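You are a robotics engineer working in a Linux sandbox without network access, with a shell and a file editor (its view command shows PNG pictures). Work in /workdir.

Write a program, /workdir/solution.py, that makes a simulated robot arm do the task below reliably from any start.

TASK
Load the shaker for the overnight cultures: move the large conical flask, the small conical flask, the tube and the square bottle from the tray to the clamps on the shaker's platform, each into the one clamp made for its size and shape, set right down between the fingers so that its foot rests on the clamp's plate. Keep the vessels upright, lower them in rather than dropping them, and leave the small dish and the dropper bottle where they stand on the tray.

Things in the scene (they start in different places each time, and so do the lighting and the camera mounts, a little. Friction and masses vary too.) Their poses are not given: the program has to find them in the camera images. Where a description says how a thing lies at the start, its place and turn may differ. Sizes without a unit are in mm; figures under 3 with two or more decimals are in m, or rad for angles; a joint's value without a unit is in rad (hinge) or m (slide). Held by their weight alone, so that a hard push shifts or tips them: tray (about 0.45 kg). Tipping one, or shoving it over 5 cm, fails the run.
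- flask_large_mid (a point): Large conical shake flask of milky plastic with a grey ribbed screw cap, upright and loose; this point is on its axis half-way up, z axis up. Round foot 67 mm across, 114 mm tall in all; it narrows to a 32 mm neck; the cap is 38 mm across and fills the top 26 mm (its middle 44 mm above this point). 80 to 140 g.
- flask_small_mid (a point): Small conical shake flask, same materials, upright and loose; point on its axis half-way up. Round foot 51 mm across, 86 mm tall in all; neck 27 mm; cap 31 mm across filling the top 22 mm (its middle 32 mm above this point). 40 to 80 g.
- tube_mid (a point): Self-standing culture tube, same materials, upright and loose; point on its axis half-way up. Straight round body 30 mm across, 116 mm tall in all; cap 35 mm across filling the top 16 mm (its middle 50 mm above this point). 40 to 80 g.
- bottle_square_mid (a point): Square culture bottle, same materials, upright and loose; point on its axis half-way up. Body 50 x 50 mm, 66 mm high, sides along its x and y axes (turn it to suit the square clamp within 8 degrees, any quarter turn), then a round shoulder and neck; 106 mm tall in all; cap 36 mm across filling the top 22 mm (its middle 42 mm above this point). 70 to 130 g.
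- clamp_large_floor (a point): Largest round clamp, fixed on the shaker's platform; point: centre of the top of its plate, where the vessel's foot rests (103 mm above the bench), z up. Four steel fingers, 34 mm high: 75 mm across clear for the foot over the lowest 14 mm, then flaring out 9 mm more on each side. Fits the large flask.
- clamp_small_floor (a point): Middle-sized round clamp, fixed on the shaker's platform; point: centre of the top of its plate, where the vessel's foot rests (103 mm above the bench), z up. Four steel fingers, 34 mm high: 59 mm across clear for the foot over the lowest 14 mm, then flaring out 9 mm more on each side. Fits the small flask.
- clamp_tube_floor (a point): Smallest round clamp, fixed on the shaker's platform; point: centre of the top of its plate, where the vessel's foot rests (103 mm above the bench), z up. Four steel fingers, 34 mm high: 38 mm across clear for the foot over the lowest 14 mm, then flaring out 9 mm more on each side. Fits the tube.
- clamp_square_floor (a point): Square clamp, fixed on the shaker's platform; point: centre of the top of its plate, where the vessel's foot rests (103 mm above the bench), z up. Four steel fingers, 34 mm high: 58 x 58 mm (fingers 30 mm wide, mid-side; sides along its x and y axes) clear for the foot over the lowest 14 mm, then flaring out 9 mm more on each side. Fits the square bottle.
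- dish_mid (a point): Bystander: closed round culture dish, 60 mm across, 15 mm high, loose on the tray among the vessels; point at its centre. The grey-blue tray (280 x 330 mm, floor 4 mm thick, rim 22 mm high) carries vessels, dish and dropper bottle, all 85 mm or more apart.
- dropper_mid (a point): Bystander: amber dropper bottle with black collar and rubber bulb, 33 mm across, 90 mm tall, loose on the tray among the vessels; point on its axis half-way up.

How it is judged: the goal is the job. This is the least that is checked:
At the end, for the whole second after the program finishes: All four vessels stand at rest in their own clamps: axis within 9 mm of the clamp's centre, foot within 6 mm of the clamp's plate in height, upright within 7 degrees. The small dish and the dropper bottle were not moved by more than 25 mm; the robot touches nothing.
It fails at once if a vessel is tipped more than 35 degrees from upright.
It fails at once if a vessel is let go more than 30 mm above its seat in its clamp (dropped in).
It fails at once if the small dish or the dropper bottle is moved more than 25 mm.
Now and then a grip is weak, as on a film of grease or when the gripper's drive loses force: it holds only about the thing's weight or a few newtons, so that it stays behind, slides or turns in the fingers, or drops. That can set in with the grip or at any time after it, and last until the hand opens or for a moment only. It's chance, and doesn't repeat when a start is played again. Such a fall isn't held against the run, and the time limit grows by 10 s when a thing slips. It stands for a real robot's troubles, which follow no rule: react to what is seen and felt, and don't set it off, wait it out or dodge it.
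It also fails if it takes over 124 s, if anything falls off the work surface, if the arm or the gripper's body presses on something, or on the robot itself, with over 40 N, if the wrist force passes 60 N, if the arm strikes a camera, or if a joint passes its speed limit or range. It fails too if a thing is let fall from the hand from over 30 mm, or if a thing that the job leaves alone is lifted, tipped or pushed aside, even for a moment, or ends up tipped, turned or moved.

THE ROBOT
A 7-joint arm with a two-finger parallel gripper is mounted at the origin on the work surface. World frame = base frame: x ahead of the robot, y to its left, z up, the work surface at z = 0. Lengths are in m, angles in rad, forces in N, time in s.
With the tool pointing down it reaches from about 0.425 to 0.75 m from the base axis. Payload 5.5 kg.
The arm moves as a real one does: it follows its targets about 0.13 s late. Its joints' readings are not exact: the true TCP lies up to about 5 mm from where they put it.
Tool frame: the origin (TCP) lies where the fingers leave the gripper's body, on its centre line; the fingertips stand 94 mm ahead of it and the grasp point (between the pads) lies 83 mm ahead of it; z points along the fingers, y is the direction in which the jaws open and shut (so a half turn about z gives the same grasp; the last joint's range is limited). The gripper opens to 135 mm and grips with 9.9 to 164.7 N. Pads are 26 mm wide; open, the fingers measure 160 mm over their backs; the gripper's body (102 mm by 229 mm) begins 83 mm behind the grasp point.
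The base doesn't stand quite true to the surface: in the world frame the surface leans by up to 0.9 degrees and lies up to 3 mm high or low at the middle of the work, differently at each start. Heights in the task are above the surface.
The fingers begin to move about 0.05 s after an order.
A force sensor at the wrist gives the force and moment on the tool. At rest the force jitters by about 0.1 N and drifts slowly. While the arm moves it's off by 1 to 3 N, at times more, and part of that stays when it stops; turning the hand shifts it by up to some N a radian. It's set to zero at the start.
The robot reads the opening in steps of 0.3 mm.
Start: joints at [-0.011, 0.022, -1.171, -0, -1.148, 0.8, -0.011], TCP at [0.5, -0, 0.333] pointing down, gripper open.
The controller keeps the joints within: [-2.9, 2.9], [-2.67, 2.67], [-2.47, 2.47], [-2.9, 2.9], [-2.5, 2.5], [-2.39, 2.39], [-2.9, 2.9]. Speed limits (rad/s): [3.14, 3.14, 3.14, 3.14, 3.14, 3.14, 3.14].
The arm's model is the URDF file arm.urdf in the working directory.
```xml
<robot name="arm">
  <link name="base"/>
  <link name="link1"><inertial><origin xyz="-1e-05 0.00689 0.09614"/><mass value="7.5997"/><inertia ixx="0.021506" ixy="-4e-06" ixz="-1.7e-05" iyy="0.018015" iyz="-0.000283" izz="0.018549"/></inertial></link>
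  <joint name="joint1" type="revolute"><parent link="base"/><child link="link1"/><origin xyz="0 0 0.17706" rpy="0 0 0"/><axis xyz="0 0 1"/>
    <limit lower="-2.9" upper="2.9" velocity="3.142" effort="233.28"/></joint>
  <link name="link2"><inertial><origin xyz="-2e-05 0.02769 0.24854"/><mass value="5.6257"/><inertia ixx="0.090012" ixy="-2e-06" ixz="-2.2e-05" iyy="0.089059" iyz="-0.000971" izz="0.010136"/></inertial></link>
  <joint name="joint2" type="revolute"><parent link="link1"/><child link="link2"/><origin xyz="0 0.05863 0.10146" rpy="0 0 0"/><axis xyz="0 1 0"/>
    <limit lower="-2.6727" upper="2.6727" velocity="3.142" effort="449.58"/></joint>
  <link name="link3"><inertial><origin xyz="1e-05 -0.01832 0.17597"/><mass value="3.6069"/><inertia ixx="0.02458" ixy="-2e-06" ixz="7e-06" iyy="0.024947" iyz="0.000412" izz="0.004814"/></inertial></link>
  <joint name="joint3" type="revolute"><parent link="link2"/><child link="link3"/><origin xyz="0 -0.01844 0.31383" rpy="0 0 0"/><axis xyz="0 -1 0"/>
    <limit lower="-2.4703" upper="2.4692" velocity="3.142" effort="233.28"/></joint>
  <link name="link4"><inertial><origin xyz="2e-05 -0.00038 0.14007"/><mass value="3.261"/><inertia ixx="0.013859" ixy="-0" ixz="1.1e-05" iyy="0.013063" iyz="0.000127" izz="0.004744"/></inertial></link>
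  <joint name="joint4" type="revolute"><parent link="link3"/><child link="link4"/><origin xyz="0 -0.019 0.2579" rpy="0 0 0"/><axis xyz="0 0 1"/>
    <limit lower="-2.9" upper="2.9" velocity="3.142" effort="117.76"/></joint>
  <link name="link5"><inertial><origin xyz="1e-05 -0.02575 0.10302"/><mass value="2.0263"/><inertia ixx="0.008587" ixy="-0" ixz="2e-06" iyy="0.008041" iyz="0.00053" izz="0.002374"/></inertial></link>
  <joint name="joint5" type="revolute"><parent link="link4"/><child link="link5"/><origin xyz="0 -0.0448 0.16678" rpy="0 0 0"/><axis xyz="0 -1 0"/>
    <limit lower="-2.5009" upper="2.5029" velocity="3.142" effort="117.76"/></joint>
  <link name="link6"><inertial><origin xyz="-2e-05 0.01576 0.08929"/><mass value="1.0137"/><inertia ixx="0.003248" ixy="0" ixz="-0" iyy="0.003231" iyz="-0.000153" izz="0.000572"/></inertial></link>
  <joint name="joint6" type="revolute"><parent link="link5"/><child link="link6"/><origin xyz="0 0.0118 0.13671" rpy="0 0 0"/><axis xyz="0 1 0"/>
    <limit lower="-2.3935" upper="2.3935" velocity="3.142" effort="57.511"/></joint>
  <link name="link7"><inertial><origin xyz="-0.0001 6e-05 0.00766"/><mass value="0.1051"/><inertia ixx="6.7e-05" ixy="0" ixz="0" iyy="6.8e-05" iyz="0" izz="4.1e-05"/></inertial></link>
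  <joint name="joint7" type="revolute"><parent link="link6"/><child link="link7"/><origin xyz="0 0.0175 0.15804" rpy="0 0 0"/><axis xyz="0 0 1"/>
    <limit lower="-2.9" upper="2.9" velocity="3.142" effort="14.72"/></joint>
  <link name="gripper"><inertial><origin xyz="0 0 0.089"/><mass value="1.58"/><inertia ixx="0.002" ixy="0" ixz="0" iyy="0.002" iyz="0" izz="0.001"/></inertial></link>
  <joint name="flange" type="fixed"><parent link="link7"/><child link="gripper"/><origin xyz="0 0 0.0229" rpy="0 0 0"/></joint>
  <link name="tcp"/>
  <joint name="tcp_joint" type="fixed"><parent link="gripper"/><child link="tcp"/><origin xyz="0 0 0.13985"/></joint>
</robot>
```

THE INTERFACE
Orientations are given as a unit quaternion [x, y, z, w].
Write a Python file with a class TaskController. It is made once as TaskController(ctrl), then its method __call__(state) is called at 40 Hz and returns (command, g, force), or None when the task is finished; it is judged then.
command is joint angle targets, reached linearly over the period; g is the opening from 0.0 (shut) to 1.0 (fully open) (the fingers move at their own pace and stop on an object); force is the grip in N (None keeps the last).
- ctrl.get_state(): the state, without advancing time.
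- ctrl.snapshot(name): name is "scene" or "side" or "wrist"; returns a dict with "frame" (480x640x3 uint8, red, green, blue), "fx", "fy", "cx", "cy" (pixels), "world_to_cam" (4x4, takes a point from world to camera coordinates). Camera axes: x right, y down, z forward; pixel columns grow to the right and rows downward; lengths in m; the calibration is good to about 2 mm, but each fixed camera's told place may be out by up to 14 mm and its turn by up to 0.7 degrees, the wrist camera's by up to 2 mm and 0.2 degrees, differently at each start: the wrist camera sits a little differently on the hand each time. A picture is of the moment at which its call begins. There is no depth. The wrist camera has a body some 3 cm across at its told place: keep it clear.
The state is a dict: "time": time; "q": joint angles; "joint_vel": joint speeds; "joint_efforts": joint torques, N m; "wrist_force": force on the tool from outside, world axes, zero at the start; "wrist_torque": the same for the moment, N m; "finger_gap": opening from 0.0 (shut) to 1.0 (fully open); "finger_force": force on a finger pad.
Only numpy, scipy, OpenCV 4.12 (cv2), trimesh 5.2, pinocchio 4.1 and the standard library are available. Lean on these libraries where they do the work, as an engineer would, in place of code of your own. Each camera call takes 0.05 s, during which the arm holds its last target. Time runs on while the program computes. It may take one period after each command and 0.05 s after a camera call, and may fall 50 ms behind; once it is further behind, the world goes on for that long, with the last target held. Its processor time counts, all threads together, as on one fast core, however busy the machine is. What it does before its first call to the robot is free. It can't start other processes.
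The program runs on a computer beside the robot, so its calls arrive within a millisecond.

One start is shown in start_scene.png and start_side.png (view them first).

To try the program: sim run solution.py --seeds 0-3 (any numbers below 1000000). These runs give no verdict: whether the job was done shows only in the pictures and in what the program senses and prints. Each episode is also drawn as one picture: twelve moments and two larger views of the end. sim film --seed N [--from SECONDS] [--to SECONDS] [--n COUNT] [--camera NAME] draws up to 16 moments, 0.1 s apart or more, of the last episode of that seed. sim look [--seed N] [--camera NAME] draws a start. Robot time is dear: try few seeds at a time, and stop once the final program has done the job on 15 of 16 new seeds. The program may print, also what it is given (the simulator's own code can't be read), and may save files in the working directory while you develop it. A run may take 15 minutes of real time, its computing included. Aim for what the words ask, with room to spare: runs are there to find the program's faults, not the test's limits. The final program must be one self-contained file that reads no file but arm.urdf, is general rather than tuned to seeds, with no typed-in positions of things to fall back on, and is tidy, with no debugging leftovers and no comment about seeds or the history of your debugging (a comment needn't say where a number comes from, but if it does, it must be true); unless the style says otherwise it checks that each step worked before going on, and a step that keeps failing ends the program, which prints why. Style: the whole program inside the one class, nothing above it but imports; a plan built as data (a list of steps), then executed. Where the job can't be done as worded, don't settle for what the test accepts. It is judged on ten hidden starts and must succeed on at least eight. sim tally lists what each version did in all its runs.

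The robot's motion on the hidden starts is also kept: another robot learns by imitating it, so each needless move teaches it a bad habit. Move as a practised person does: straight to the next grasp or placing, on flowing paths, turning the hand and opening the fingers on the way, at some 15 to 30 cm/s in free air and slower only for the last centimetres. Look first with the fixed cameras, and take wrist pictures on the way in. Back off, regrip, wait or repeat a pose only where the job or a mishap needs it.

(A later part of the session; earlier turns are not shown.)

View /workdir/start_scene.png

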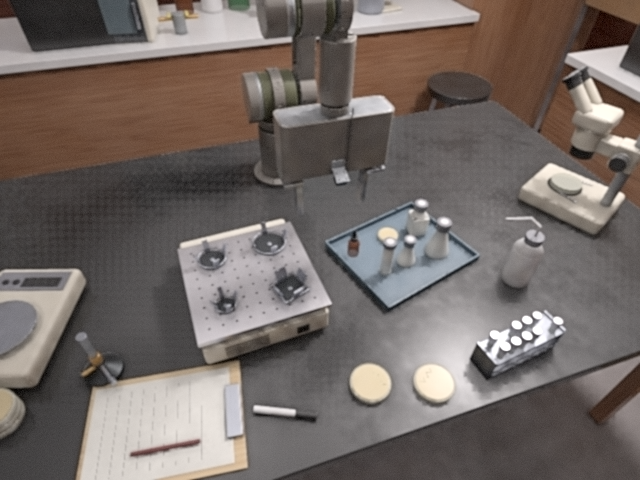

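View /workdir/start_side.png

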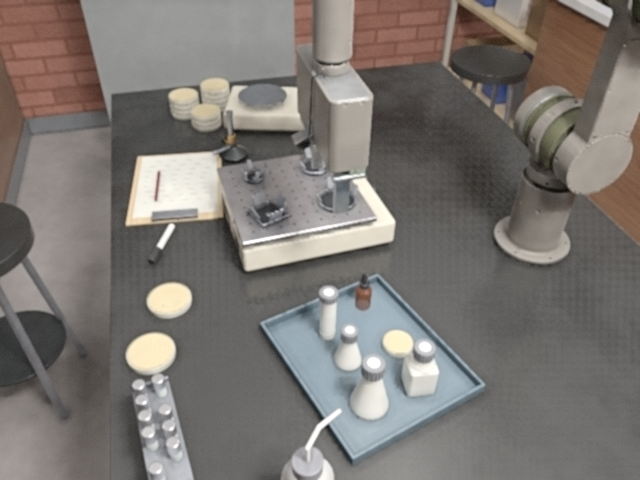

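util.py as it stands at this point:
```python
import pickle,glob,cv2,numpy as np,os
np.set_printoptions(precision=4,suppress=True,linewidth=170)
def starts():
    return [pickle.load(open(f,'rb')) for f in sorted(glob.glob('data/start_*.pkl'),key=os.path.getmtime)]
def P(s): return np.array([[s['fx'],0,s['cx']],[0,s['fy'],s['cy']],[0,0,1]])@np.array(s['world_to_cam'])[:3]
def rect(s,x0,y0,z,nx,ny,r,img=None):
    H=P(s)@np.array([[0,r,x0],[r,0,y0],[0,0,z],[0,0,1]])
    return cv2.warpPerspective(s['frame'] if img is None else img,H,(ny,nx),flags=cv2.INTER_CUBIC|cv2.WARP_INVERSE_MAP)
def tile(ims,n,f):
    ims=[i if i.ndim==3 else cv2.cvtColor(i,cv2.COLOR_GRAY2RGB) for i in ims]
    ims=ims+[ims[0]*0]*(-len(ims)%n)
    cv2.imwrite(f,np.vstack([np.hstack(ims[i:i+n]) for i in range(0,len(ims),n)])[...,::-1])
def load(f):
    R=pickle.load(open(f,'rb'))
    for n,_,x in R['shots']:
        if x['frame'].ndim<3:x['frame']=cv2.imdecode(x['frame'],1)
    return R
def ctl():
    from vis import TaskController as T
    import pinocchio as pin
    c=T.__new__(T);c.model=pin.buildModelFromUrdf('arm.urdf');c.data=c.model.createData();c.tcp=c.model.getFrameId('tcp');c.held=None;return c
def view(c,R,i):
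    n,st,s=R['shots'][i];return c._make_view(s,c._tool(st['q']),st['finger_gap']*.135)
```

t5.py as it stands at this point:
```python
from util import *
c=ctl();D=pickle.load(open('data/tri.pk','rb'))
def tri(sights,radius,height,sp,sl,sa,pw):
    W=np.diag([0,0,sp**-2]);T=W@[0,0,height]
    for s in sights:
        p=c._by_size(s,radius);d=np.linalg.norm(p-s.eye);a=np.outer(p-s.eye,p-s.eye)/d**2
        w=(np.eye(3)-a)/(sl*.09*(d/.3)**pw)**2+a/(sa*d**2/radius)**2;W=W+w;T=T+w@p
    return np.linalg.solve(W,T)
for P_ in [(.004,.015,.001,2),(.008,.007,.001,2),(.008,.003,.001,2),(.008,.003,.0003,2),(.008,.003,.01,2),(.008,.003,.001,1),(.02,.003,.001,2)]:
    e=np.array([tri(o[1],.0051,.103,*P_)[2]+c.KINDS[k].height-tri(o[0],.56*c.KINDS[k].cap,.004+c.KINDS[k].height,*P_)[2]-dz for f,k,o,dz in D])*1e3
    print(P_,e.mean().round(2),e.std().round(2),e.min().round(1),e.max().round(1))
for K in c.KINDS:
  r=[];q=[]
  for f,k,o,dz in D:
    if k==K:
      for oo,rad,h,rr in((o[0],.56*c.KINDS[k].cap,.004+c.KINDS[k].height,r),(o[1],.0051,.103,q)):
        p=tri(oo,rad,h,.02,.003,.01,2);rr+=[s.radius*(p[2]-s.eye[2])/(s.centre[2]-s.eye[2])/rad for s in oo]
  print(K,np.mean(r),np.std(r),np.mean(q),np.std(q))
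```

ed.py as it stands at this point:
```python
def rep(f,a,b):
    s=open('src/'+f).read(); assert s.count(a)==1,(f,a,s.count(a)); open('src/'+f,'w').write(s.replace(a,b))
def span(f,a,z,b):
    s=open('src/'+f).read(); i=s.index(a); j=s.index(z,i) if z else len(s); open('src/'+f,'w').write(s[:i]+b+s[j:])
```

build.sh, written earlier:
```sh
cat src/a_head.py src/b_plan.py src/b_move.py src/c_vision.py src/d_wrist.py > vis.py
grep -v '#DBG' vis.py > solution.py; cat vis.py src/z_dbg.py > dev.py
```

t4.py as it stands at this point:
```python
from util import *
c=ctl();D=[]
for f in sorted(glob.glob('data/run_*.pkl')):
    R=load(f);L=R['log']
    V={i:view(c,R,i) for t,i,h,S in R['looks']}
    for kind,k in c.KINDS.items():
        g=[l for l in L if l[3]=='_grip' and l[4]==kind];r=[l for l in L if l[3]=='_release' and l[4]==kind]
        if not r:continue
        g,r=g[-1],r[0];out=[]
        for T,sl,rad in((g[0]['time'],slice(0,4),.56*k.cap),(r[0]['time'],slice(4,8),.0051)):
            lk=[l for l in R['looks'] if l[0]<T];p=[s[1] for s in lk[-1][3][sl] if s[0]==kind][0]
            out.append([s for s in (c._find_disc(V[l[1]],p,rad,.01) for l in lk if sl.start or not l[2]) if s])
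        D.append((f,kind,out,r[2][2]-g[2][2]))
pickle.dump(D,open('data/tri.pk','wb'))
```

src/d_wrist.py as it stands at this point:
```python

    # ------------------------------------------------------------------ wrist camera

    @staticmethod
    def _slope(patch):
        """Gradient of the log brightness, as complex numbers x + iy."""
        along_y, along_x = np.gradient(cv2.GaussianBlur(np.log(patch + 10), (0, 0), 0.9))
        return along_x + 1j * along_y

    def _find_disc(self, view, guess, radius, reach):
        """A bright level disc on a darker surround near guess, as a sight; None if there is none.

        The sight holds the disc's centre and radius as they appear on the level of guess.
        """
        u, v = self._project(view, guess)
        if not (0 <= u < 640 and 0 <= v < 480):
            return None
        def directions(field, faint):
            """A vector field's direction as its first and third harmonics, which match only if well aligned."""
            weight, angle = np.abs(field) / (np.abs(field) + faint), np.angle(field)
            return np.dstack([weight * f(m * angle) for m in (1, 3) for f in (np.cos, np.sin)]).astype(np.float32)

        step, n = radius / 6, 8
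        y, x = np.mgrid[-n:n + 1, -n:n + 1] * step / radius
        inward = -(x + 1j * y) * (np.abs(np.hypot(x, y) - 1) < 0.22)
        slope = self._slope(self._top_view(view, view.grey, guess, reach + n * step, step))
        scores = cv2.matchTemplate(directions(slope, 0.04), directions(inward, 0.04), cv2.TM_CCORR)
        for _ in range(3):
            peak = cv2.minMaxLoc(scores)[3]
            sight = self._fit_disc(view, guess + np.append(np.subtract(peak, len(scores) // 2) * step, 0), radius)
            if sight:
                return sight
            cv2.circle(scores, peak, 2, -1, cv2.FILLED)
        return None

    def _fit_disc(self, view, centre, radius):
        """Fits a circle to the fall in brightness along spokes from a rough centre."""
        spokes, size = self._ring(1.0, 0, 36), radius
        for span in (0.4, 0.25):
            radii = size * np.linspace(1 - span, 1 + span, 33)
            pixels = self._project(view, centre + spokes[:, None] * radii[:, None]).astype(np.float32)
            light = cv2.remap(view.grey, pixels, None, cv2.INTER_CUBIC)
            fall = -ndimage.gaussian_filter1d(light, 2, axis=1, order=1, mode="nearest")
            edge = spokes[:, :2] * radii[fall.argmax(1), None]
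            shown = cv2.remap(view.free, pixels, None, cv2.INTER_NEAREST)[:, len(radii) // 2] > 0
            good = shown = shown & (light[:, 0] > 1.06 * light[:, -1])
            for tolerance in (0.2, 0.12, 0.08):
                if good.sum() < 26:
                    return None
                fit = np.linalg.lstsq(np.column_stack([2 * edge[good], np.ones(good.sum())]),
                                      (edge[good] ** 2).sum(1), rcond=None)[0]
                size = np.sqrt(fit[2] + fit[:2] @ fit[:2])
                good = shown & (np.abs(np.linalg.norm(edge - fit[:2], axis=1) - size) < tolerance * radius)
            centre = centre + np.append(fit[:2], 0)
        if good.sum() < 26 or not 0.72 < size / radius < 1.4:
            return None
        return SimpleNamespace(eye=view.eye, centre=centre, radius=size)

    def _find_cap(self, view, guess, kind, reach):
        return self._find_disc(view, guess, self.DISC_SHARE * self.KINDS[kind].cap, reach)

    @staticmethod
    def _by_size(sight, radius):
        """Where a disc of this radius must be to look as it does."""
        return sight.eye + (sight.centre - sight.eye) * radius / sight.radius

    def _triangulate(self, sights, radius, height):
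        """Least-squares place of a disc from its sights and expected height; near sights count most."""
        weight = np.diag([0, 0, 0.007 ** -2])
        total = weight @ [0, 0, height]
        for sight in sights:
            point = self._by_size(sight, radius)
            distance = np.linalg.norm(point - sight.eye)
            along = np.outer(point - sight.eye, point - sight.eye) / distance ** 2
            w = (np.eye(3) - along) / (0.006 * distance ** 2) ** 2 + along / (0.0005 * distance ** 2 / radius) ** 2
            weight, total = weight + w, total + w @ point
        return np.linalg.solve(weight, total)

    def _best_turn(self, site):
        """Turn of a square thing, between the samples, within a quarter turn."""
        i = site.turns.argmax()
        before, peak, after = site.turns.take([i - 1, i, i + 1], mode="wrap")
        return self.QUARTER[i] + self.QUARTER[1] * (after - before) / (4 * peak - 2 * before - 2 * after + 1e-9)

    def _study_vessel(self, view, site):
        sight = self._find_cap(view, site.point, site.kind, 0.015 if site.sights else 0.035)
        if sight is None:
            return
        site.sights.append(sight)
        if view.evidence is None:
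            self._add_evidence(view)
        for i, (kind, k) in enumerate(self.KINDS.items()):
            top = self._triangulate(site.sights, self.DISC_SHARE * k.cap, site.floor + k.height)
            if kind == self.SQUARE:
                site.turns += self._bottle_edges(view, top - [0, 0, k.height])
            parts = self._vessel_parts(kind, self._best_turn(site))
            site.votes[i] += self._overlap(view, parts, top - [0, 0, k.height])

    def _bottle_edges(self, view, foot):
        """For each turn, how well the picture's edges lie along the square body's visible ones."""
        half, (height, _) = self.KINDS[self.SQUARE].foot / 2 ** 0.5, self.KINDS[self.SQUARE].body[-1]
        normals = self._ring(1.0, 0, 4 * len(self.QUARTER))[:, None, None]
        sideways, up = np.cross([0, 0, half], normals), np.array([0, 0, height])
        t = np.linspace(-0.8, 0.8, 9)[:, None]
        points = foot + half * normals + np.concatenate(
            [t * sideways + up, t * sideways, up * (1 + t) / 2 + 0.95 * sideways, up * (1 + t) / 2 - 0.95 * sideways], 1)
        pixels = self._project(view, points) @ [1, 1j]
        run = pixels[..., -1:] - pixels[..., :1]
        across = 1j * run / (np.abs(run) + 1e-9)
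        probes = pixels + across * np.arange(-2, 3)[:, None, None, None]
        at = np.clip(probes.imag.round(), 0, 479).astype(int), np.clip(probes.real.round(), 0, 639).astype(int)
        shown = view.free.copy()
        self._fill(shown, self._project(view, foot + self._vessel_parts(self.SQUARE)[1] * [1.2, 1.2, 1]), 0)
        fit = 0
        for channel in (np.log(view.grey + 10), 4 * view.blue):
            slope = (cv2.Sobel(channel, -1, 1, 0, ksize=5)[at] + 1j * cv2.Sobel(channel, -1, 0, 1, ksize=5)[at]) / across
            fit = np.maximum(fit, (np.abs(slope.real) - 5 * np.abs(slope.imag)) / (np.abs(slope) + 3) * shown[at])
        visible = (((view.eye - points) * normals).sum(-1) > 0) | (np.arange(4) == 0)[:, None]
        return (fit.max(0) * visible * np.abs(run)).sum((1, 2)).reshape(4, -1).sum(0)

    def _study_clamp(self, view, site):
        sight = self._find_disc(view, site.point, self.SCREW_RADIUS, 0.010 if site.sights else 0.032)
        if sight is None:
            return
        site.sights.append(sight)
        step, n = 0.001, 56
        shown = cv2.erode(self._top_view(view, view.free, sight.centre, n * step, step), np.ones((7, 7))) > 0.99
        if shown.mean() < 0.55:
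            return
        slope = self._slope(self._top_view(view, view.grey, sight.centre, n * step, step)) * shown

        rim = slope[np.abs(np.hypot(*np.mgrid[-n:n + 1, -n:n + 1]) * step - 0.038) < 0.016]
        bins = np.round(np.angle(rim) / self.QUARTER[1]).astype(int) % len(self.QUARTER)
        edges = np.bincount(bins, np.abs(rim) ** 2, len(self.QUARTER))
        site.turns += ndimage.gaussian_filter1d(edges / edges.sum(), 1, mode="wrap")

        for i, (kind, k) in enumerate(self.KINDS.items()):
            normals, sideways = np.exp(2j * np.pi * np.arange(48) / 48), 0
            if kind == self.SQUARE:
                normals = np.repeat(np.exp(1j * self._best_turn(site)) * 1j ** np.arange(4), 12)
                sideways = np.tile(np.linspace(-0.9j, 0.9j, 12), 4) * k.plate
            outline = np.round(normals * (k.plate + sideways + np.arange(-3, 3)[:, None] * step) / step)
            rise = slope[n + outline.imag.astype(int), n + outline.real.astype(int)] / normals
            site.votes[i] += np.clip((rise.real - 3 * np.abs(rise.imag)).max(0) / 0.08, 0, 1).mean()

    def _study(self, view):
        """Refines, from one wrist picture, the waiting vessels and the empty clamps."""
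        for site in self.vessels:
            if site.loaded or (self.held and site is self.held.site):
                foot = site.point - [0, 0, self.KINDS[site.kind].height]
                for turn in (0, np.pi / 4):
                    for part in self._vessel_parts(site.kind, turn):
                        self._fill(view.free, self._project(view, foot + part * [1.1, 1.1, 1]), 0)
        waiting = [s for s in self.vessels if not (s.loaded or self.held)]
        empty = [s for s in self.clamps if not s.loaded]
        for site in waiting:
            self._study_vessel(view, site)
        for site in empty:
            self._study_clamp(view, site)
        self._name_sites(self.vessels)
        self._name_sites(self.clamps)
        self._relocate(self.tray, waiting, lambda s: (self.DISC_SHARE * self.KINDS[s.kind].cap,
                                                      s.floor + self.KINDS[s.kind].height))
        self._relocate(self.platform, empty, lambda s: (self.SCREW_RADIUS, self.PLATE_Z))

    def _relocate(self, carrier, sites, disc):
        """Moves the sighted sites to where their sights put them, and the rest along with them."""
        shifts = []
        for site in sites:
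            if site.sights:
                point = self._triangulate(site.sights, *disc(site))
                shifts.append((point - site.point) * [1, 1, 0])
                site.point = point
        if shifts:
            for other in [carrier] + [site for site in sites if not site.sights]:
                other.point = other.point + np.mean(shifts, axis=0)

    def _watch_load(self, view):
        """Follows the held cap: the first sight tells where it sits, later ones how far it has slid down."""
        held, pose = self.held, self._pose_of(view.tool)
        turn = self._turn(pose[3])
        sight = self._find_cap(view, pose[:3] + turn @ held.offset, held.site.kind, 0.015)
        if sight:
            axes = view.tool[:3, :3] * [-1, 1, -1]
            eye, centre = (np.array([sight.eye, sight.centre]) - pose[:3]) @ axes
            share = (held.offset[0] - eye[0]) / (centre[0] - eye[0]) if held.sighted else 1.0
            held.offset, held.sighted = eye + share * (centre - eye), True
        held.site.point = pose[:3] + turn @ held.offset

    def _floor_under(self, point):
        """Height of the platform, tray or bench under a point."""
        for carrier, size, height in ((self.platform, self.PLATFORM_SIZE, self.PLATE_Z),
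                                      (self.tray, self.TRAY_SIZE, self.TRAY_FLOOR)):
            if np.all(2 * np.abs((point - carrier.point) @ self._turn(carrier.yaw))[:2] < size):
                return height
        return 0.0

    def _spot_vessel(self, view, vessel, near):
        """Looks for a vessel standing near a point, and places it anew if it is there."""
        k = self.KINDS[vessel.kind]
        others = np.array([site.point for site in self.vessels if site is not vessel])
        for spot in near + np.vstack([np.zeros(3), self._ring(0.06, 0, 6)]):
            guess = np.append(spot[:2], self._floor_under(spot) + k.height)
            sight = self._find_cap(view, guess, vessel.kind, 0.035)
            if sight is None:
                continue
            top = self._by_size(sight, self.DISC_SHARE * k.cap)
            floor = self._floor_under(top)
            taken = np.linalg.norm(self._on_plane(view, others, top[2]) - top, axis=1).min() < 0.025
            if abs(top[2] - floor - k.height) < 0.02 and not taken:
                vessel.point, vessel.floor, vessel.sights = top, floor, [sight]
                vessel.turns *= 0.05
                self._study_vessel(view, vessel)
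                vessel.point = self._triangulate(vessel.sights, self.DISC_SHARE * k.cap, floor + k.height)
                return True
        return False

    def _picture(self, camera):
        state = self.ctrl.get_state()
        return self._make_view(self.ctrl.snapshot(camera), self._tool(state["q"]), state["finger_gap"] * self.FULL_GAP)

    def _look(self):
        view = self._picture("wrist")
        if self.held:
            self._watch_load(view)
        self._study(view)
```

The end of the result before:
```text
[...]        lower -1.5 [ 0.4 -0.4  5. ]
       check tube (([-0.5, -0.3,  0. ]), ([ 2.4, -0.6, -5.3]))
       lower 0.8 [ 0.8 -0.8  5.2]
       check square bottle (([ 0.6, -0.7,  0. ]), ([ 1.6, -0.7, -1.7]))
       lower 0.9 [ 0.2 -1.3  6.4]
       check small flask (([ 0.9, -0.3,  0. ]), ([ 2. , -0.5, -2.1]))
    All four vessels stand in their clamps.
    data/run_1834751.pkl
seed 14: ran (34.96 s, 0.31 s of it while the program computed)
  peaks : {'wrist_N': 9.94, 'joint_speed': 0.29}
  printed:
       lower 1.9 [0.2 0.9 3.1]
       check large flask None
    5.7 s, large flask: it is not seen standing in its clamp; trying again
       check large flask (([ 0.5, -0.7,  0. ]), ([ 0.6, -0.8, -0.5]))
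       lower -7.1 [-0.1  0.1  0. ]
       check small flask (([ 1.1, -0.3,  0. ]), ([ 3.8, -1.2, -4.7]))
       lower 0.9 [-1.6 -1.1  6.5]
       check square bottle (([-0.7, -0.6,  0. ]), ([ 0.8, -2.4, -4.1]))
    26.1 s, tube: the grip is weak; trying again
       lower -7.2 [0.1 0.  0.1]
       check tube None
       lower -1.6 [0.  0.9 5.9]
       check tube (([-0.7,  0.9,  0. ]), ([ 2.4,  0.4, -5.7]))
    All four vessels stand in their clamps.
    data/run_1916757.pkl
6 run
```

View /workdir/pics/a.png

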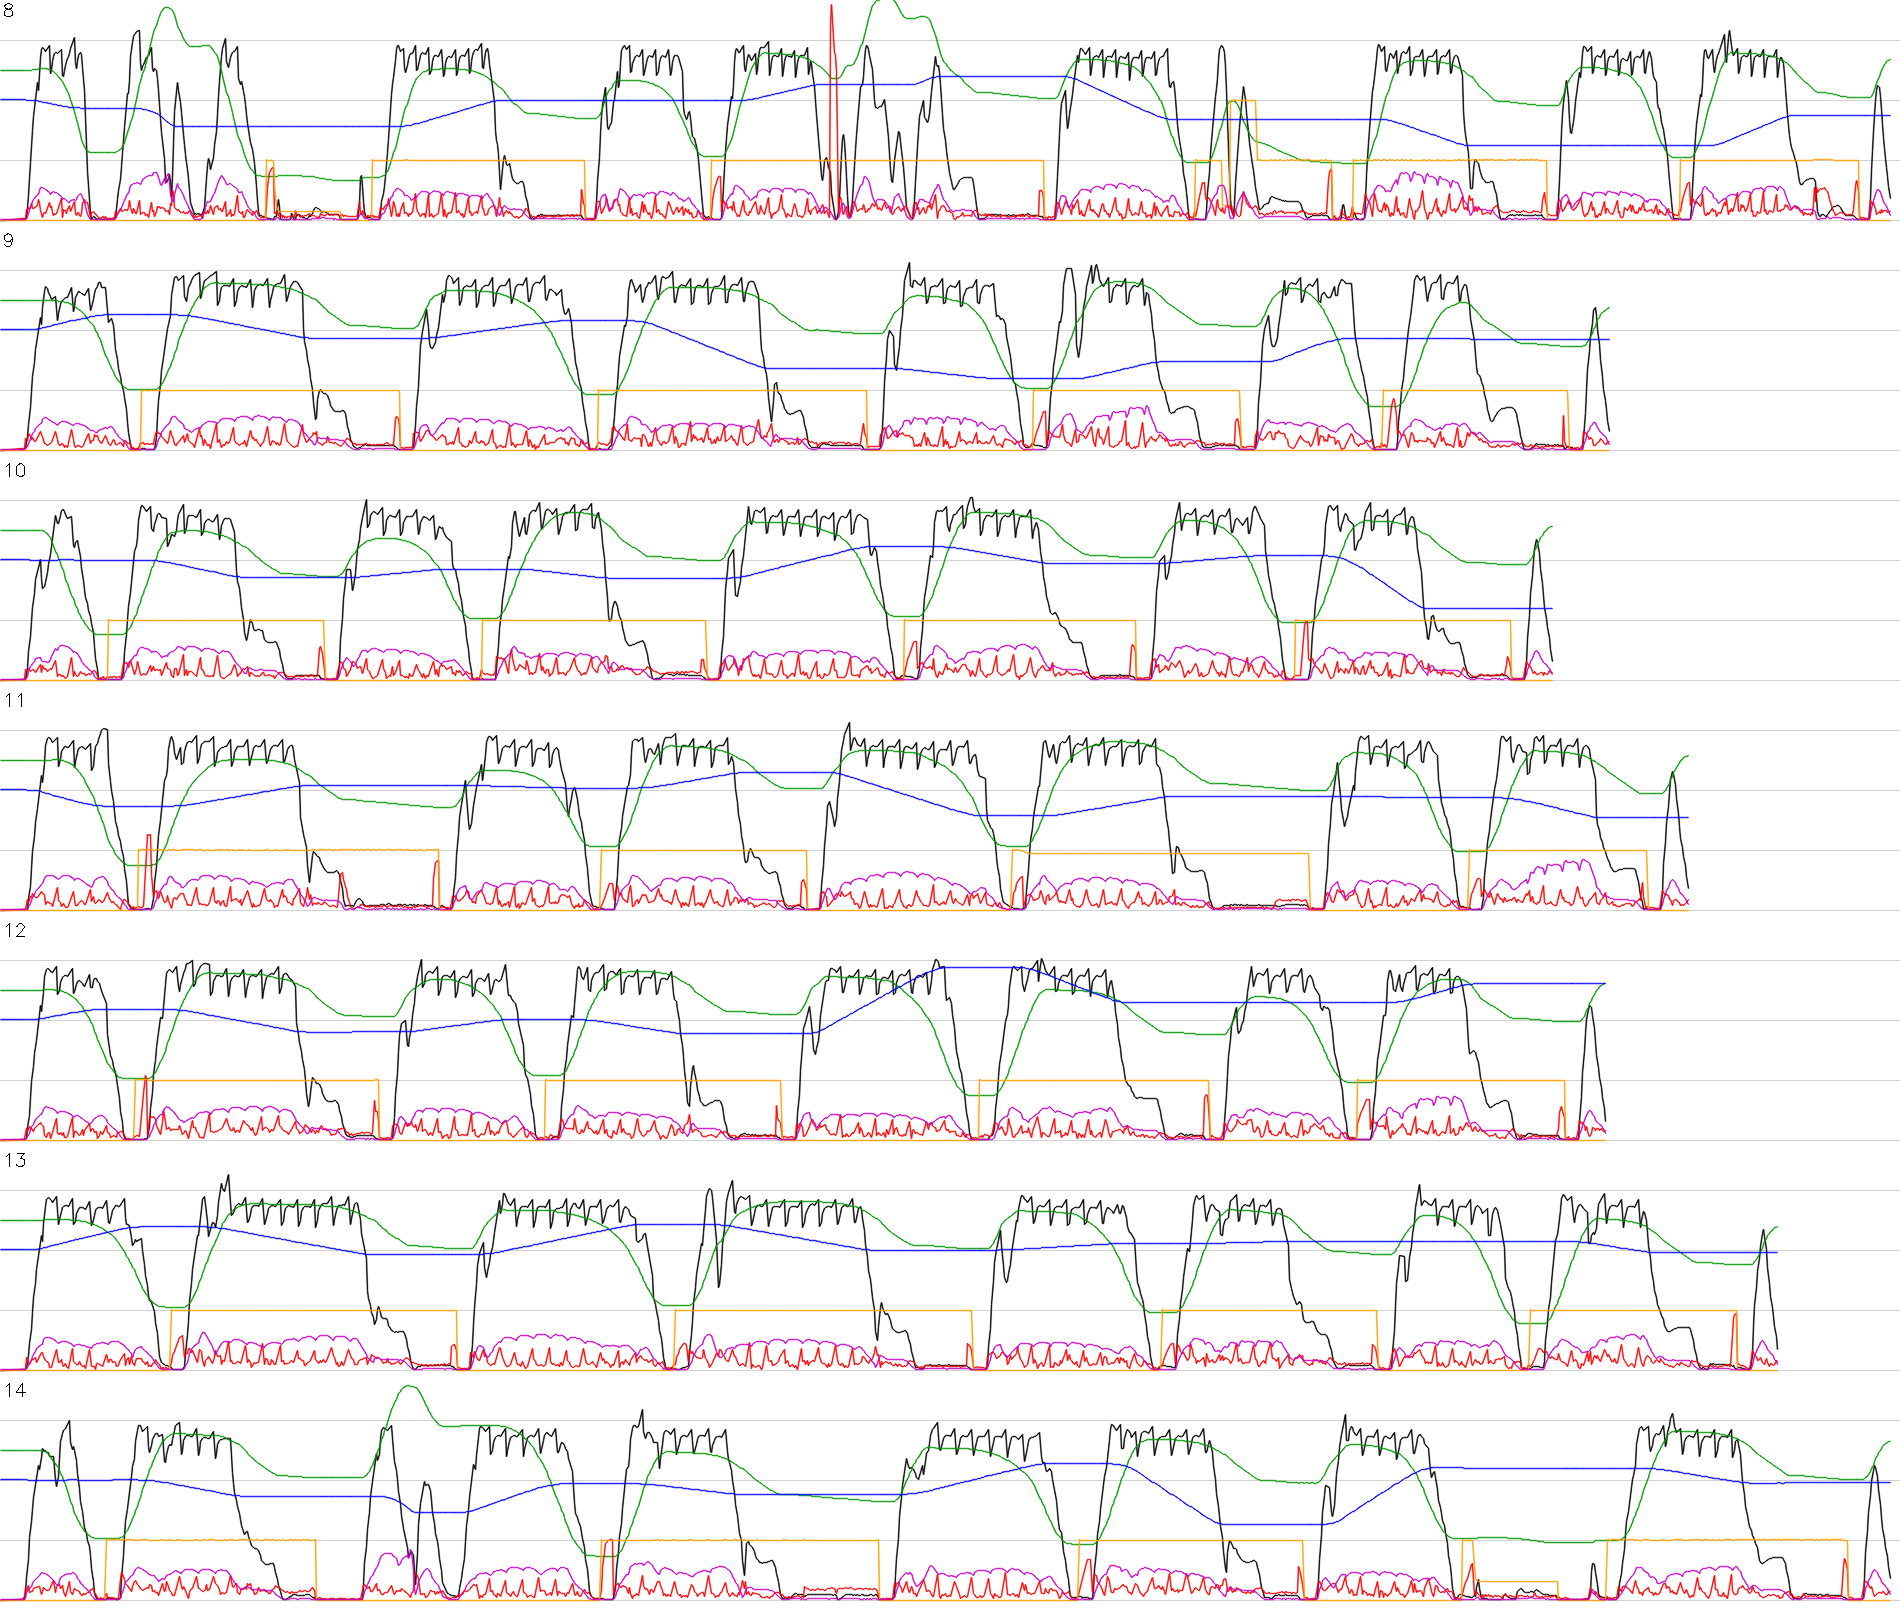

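```bash
cd /workdir; cat > t6.py <<'E'
from util import *
c=ctl();R=load('data/run_1916757.pkl');ims=[]
for i,(n,st,s) in enumerate(R['shots']):
    if 1.7<st['time']<2.2 or 3.6<st['time']<6.1:
        v=view(c,R,i);g=c._pose_of(v.tool)[:3]+[0,0,.013];print(i,st['time'],c._find_cap(v,g,'large flask',.015) is not None);ims.append(c._top_view(v,s['frame'],g,.03,.0002))
tile(ims,6,'pics/a.png')
np.set_printoptions(precision=1)
R=load('data/run_1867808.pkl')
for kind,j in(('small flask',slice(4,8)),('large flask',slice(0,4)),('square bottle',slice(0,4)),('square bottle',slice(4,8))):
  T=[l[0]['time'] for l in R['log'] if l[4]==kind and l[3]==('_release' if j.start else '_grip')][0]
  lk=[l for l in R['looks'] if l[0]<T];p=[s[1] for s in lk[-1][3][j] if s[0]==kind][0];print(kind,p*1e3)
  for l in lk:
    v=view(c,R,l[1]);s=c._find_disc(v,p,.0052 if j.start else .565*c.KINDS[kind].cap,.01)
    if s:print('  %.1f'%l[0],'eye',(v.eye-p)*1e3,'res',(s.centre-p)[:2]*1e3,'r %.2f'%(s.radius*1e3),'qd',R['shots'][l[1]][1]['joint_vel'][:3])
E
python3 t6.py
```

View /workdir/pics/a.png

```text
6 1.95 True
12 3.7 True
13 4.0 False
14 5.675 False
15 5.725 False
16 5.825 False
17 6.0 False
small flask [595.5 263.  105.7]
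  0.0 eye [-189.9 -252.9  325.6] res [0.1 0.1] r 5.39 qd [ 0.  0. -0.]
large flask [ 522.7 -147.1  117.8]
  0.0 eye [-117.   157.1  313.4] res [1.2 2.3] r 10.78 qd [ 0.  0. -0.]
  0.7 eye [-122.1  142.9  313.3] res [0.2 0.4] r 11.26 qd [-0.3 -0.2 -0.1]
  1.2 eye [-173.2   21.9  309.6] res [-1.6 -2. ] r 11.52 qd [-0.6 -0.1 -0.2]
  4.5 eye [-87.9 244.1 314.8] res [3.  5.5] r 11.58 qd [0.4 0.4 0.4]
  9.2 eye [-67.7 168.7 291.9] res [1.1 0.4] r 11.66 qd [-0.5 -0.2 -0.2]
  9.5 eye [-82.   91.5 278.8] res [ 0.4 -0.8] r 11.50 qd [-0.5 -0.1 -0.2]
  9.8 eye [-96.6  24.8 244.2] res [-0.9 -0.9] r 11.00 qd [-0.3 -0.  -0.3]
square bottle [ 522.3 -242.9  109.4]
  0.0 eye [-116.6  252.9  321.8] res [1.6 2.9] r 10.23 qd [ 0.  0. -0.]
  0.7 eye [-121.7  238.8  321.7] res [0.5 1.1] r 10.78 qd [-0.3 -0.2 -0.1]
  0.9 eye [-146.4  179.5  322.8] res [-0.2  0.1] r 11.01 qd [-0.6 -0.2 -0.1]
  9.5 eye [-81.6 187.3 287.2] res [0.8 0.4] r 10.83 qd [-0.5 -0.1 -0.2]
  9.8 eye [-96.2 120.6 252.6] res [-0.3  1. ] r 10.29 qd [-0.3 -0.  -0.3]
  10.9 eye [-92.1 102.2 191.2] res [0.6 0.9] r 10.27 qd [-0.  -0.   0.3]
  11.2 eye [-92.  102.5 259.7] res [1.6 0.3] r 10.46 qd [ 0.  -0.   0.5]
  11.4 eye [-97.2 133.9 322.8] res [1.5 3. ] r 10.51 qd [ 0.4 -0.1  0.2]
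  15.9 eye [-193.7  186.5  334.4] res [ 1.2 -1.2] r 12.12 qd [-0.6 -0.   0. ]
  18.3 eye [-201.4  -67.6  259.1] res [-0.2 -0.2] r 11.06 qd [ 0.1 -0.   0.5]
  24.4 eye [-72.5 145.9 322.3] res [ 0.9 -0.8] r 10.91 qd [-0.5 -0.  -0.1]
  24.7 eye [-88.1  73.5 297.7] res [ 0.1 -1.3] r 10.70 qd [-0.4  0.1 -0.2]
  25.0 eye [-94.7  27.5 233.9] res [-1.1 -0.4] r 10.15 qd [-0.1  0.1 -0.4]
square bottle [440.1 135.6  97.4]
  0.0 eye [ -34.4 -125.5  333.8] res [-0.4 -0.5] r 5.34 qd [ 0.  0. -0.]
  0.7 eye [ -39.5 -139.7  333.7] res [-0.8 -1.6] r 5.44 qd [-0.3 -0.2 -0.1]
  14.5 eye [-79.1 127.4 303.3] res [1.2 0.6] r 5.29 qd [ 0.  -0.   0.4]
  23.3 eye [ 52.9  11.8 301.3] res [ 0.  -0.8] r 5.11 qd [-0.   0.   0.4]
  23.6 eye [ 49.3  -8.5 342.1] res [ 0.1 -2. ] r 5.31 qd [-0.3 -0.1 -0. ]
```

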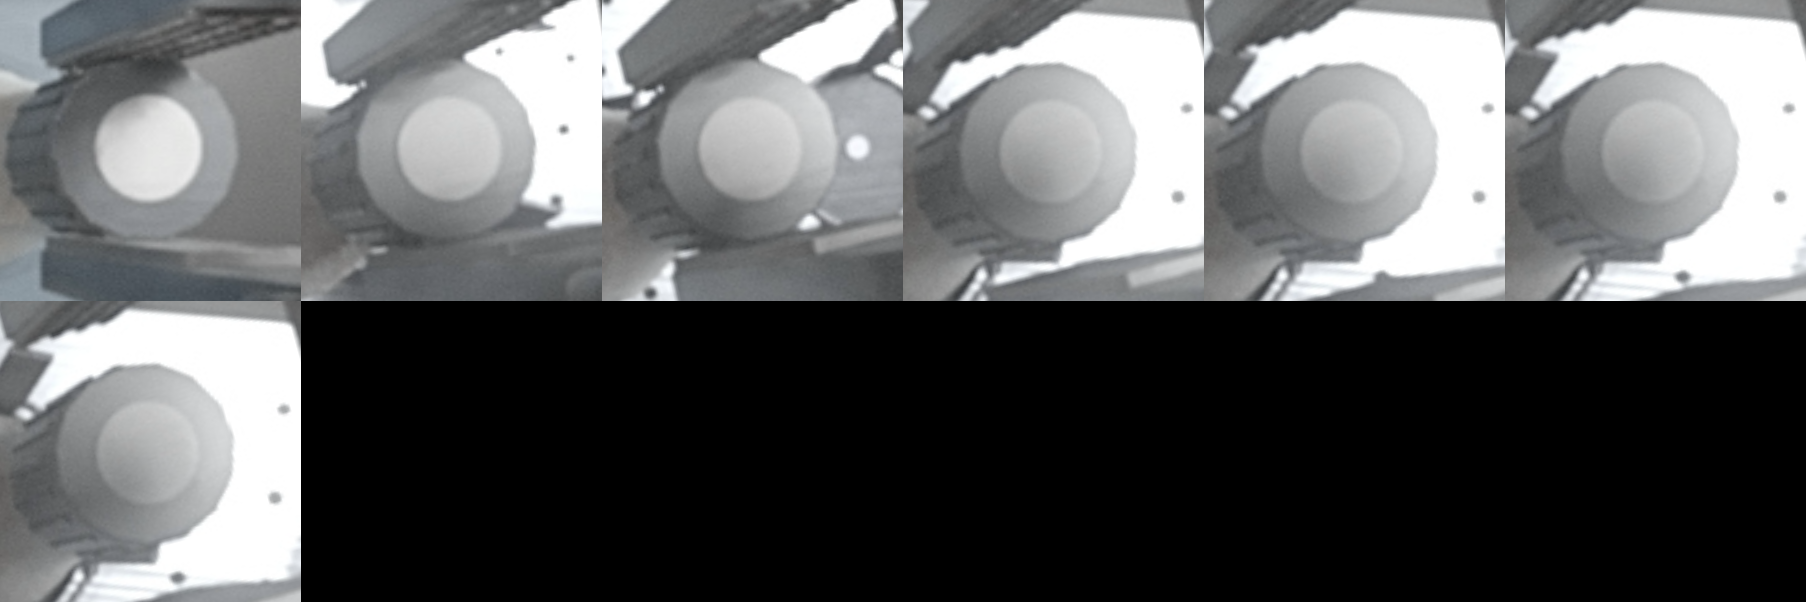

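```bash
cd /workdir; python3 -c "
from util import *
c=ctl();R=load('data/run_1867808.pkl');ims=[]
for i,(n,st,s) in enumerate(R['shots']):
    if 3.9<st['time']<5.6:
        v=view(c,R,i);ims+=[cv2.resize(s['frame'],(401,401)),c._top_view(v,(s['frame']*(.7+.3*v.free[...,None])).astype(np.uint8),np.array([.5955,.263,.103]),.05,.00025)]
tile(ims,4,'pics/a.png')"
```

View /workdir/pics/a.png

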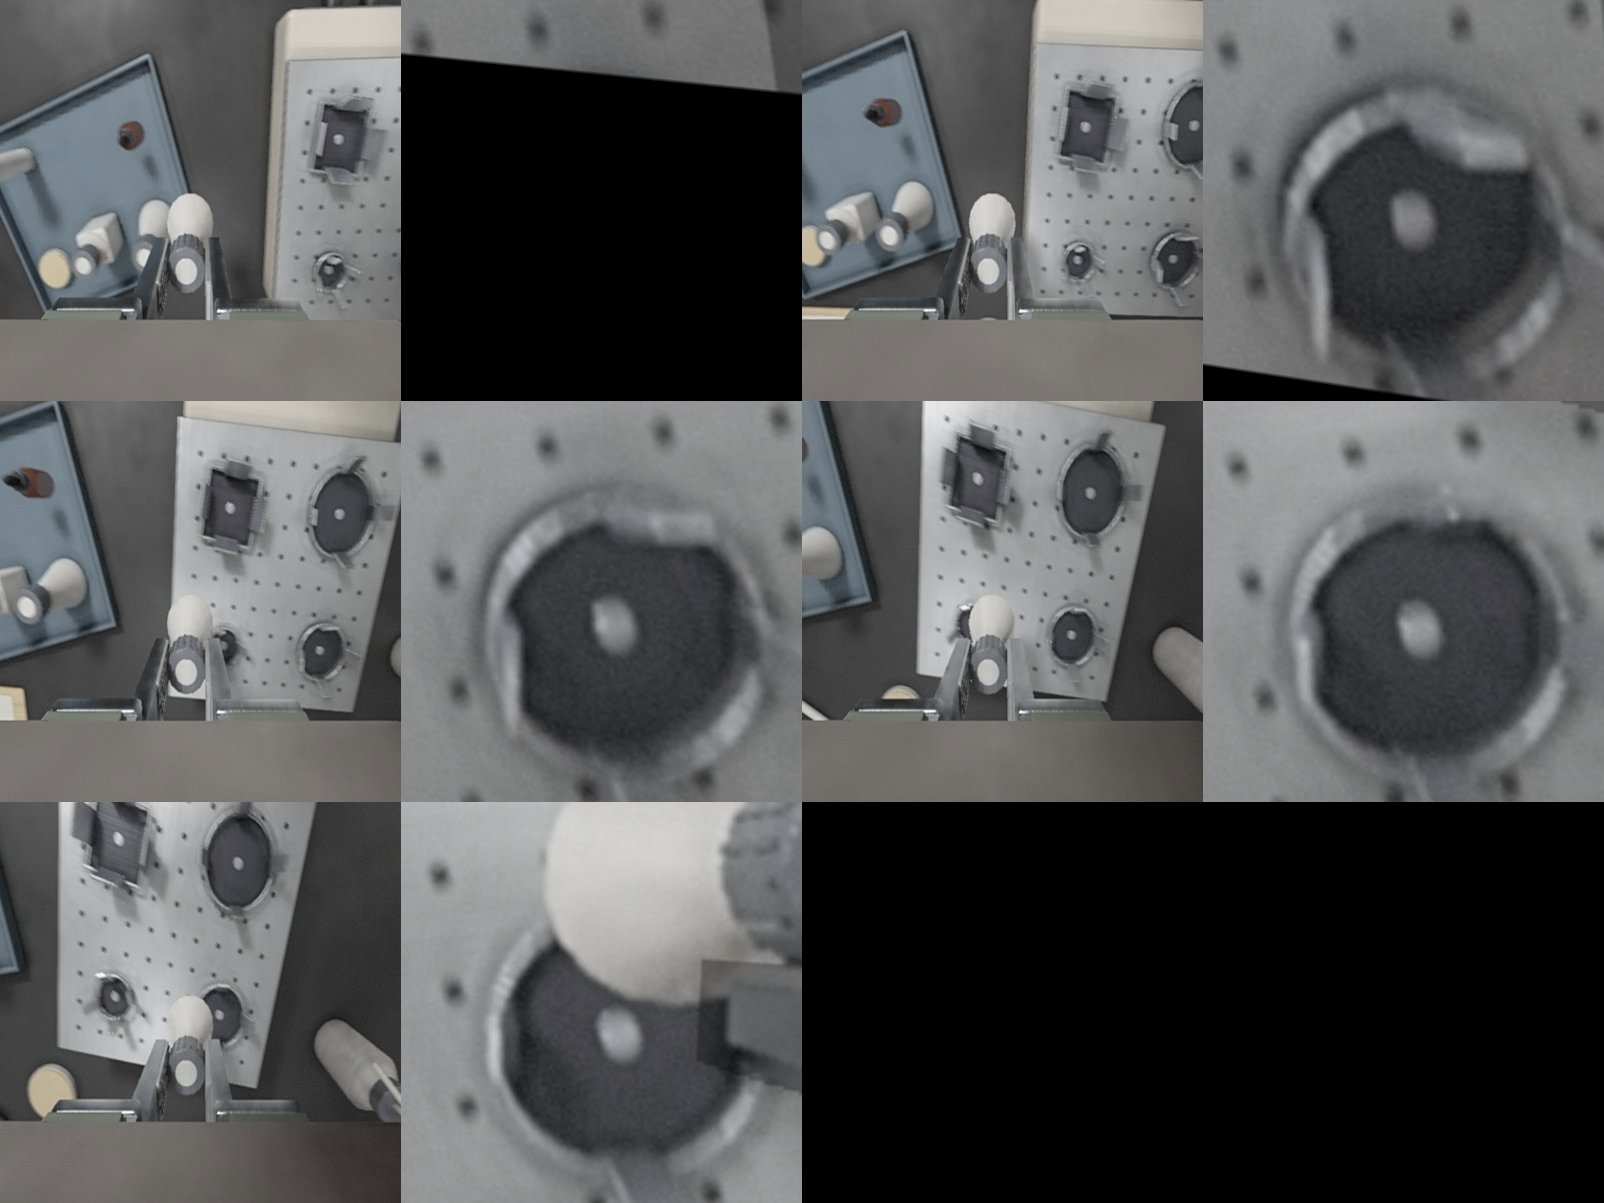

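```bash
cd /workdir; cat > t5.py <<'E'
from util import *
c=ctl();D=pickle.load(open('data/tri.pk','rb'))
np.set_printoptions(precision=1)
print('sights',[sum(len(d[2][j]) for d in D) for j in(0,1)],'min',[sorted(len(d[2][j]) for d in D)[:5] for j in(0,1)])
e=[];res=[];rr=[[],[]]
for f,k,o,dz in D:
    K=c.KINDS[k];P_=[c._triangulate(o[0],c.DISC_SHARE*K.cap,.004+K.height),c._triangulate(o[1],c.SCREW_RADIUS,.103)]
    e.append(1e3*(P_[1][2]-c.SCREW_HEIGHT+K.height-P_[0][2]-dz))
    for j in(0,1):
        for s in o[j]:
            a=(P_[j][2]-s.eye[2])/(s.centre[2]-s.eye[2]);res.append(np.linalg.norm(s.eye+a*(s.centre-s.eye)-P_[j])*1e3);rr[j].append(s.radius*a/(K.cap if j==0 else 1e-3))
print(np.sort(e));print('res',np.percentile(res,[50,90,99,100]),[(np.mean(r).round(3),np.std(r).round(3)) for r in rr])
E
python3 t4.py; python3 t5.py; python3 - <<'E'
from ed import *
span('d_wrist.py','        """Fits a circle',"    def _find_cap",'''        """Fits an oval to the fall in brightness along spokes from a rough centre.

        Motion blur stretches the disc, so its size is read from the short axis.
        """
        spokes, size = self._ring(1.0, 0, 36), radius
        cos, sin, _ = spokes.T
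        terms = np.column_stack([np.ones(36), cos, sin, cos ** 2 - sin ** 2, 2 * cos * sin])
        for span in (0.55, 0.45):
            radii = size * np.linspace(1 - span, 1 + span, 45)
            pixels = self._project(view, centre + spokes[:, None] * radii[:, None]).astype(np.float32)
            light = cv2.remap(view.grey, pixels, None, cv2.INTER_CUBIC)
            fall = -ndimage.gaussian_filter1d(light, 2, axis=1, order=1, mode="nearest")
            fall -= np.percentile(fall, 30, axis=1, keepdims=True)      # glare and shading
            steep = np.maximum(fall - 0.5 * fall.max(1, keepdims=True), 1e-9)
            edge = steep @ radii / steep.sum(1)
            shown = cv2.remap(view.free, pixels, None, cv2.INTER_NEAREST)[:, len(radii) // 2] > 0
            good = shown = shown & (fall.max(1) > 0.004 * light.mean(1))
            for tolerance in (0.2, 0.1, 0.06):
                fit = np.linalg.lstsq(terms[good], edge[good], rcond=None)[0]
                good = shown & (np.abs(terms @ fit - edge) < tolerance * radius)
                if good.sum() < 27:
                    return None
            centre, size, stretch = centre + [fit[1], fit[2], 0], fit[0], np.hypot(*fit[3:])
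        if stretch > 0.0006 + 0.15 * size or not 0.72 < (size - stretch) / radius < 1.35:
            return None
        return SimpleNamespace(eye=view.eye, centre=centre, radius=size - stretch)

''')
rep('d_wrist.py',"        scores = cv2.matchTemplate(directions","        slope -= ndimage.uniform_filter(slope, 7)\n        scores = cv2.matchTemplate(directions")
rep('d_wrist.py',"directions(slope, 0.04), directions(inward, 0.04)","directions(slope), directions(inward)")
rep('d_wrist.py',"(field, faint)","(field)");rep('d_wrist.py',"+ faint)","+ 0.02)")
E
sh build.sh; python3 t4.py; python3 t5.py; python3 t6.py | head -32
```

```text
sights [522, 865] min [[0, 2, 3, 4, 4], [1, 2, 2, 2, 3]]
sights [508, 943] min [[0, 2, 4, 4, 4], [2, 2, 3, 3, 3]]
6 1.95 True
12 3.7 True
13 4.0 False
14 5.675 False
15 5.725 False
16 5.825 False
17 6.0 True
small flask [595.5 263.  105.7]
  0.0 eye [-189.9 -252.9  325.6] res [0.1 0.2] r 5.15 qd [ 0.  0. -0.]
  0.7 eye [-195.  -267.1  325.4] res [-0.1 -1.8] r 5.00 qd [-0.3 -0.2 -0.1]
  4.5 eye [-160.8 -166.   327. ] res [2.  4.8] r 4.78 qd [0.4 0.4 0.4]
  4.8 eye [-131.9  -95.3  323.9] res [3.  6.6] r 4.77 qd [0.4 0.5 0.4]
  5.2 eye [-103.3  -25.7  314.7] res [3.5 7.7] r 4.75 qd [0.3 0.4 0.4]
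large flask [ 522.7 -147.1  117.8]
  0.0 eye [-117.   157.1  313.4] res [1.2 2.3] r 10.67 qd [ 0.  0. -0.]
  0.7 eye [-122.1  142.9  313.3] res [0.2 0.4] r 10.64 qd [-0.3 -0.2 -0.1]
  1.2 eye [-173.2   21.9  309.6] res [-1.7 -2.4] r 10.44 qd [-0.6 -0.1 -0.2]
  4.2 eye [-116.6  173.3  315.6] res [2.4 4.7] r 10.54 qd [0.5 0.3 0.3]
  4.5 eye [-87.9 244.1 314.8] res [3.2 6. ] r 10.56 qd [0.4 0.4 0.4]
  9.2 eye [-67.7 168.7 291.9] res [1.2 0.4] r 10.53 qd [-0.5 -0.2 -0.2]
  9.5 eye [-82.   91.5 278.8] res [ 0.4 -0.7] r 10.48 qd [-0.5 -0.1 -0.2]
  9.8 eye [-96.6  24.8 244.2] res [-0.9 -0.9] r 10.44 qd [-0.3 -0.  -0.3]
square bottle [ 522.3 -242.9  109.4]
  0.0 eye [-116.6  252.9  321.8] res [1.7 2.9] r 10.06 qd [ 0.  0. -0.]
  0.7 eye [-121.7  238.8  321.7] res [0.5 1.1] r 10.08 qd [-0.3 -0.2 -0.1]
  0.9 eye [-146.4  179.5  322.8] res [-0.5 -0.7] r 9.93 qd [-0.6 -0.2 -0.1]
  4.0 eye [-144.6  198.4  322.4] res [2.3 4.3] r 9.95 qd [0.6 0.2 0.2]
  4.2 eye [-116.2  269.1  324. ] res [3.1 5.4] r 10.05 qd [0.5 0.3 0.3]
  9.5 eye [-81.6 187.3 287.2] res [0.8 0.5] r 10.02 qd [-0.5 -0.1 -0.2]
  9.8 eye [-96.2 120.6 252.6] res [-0.3  1. ] r 9.94 qd [-0.3 -0.  -0.3]
  10.9 eye [-92.1 102.2 191.2] res [0.6 0.9] r 9.95 qd [-0.  -0.   0.3]
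  11.2 eye [-92.  102.5 259.7] res [1.6 0.4] r 10.06 qd [ 0.  -0.   0.5]
Traceback (most recent call last):
  File "/workdir/t5.py", line 7, in <module>
    K=c.KINDS[k];P_=[c._triangulate(o[0],c.DISC_SHARE*K.cap,.004+K.height),c._triangulate(o[1],c.SCREW_RADIUS,.103)]
                     ~~~~~~~~~~~~~~^^^^^^^^^^^^^^^^^^^^^^^^^^^^^^^^^^^^^^^
  File "/workdir/vis.py", line 843, in _triangulate
    return np.linalg.solve(weight, total)
           ~~~~~~~~~~~~~~~^^^^^^^^^^^^^^^
numpy.linalg.LinAlgError: Singular matrix
Traceback (most recent call last):
  File "/workdir/t5.py", line 7, in <module>
    K=c.KINDS[k];P_=[c._triangulate(o[0],c.DISC_SHARE*K.cap,.004+K.height),c._triangulate(o[1],c.SCREW_RADIUS,.103)]
                     ~~~~~~~~~~~~~~^^^^^^^^^^^^^^^^^^^^^^^^^^^^^^^^^^^^^^^
  File "/workdir/vis.py", line 849, in _triangulate
    return np.linalg.solve(weight, total)
           ~~~~~~~~~~~~~~~^^^^^^^^^^^^^^^
numpy.linalg.LinAlgError: Singular matrix
```

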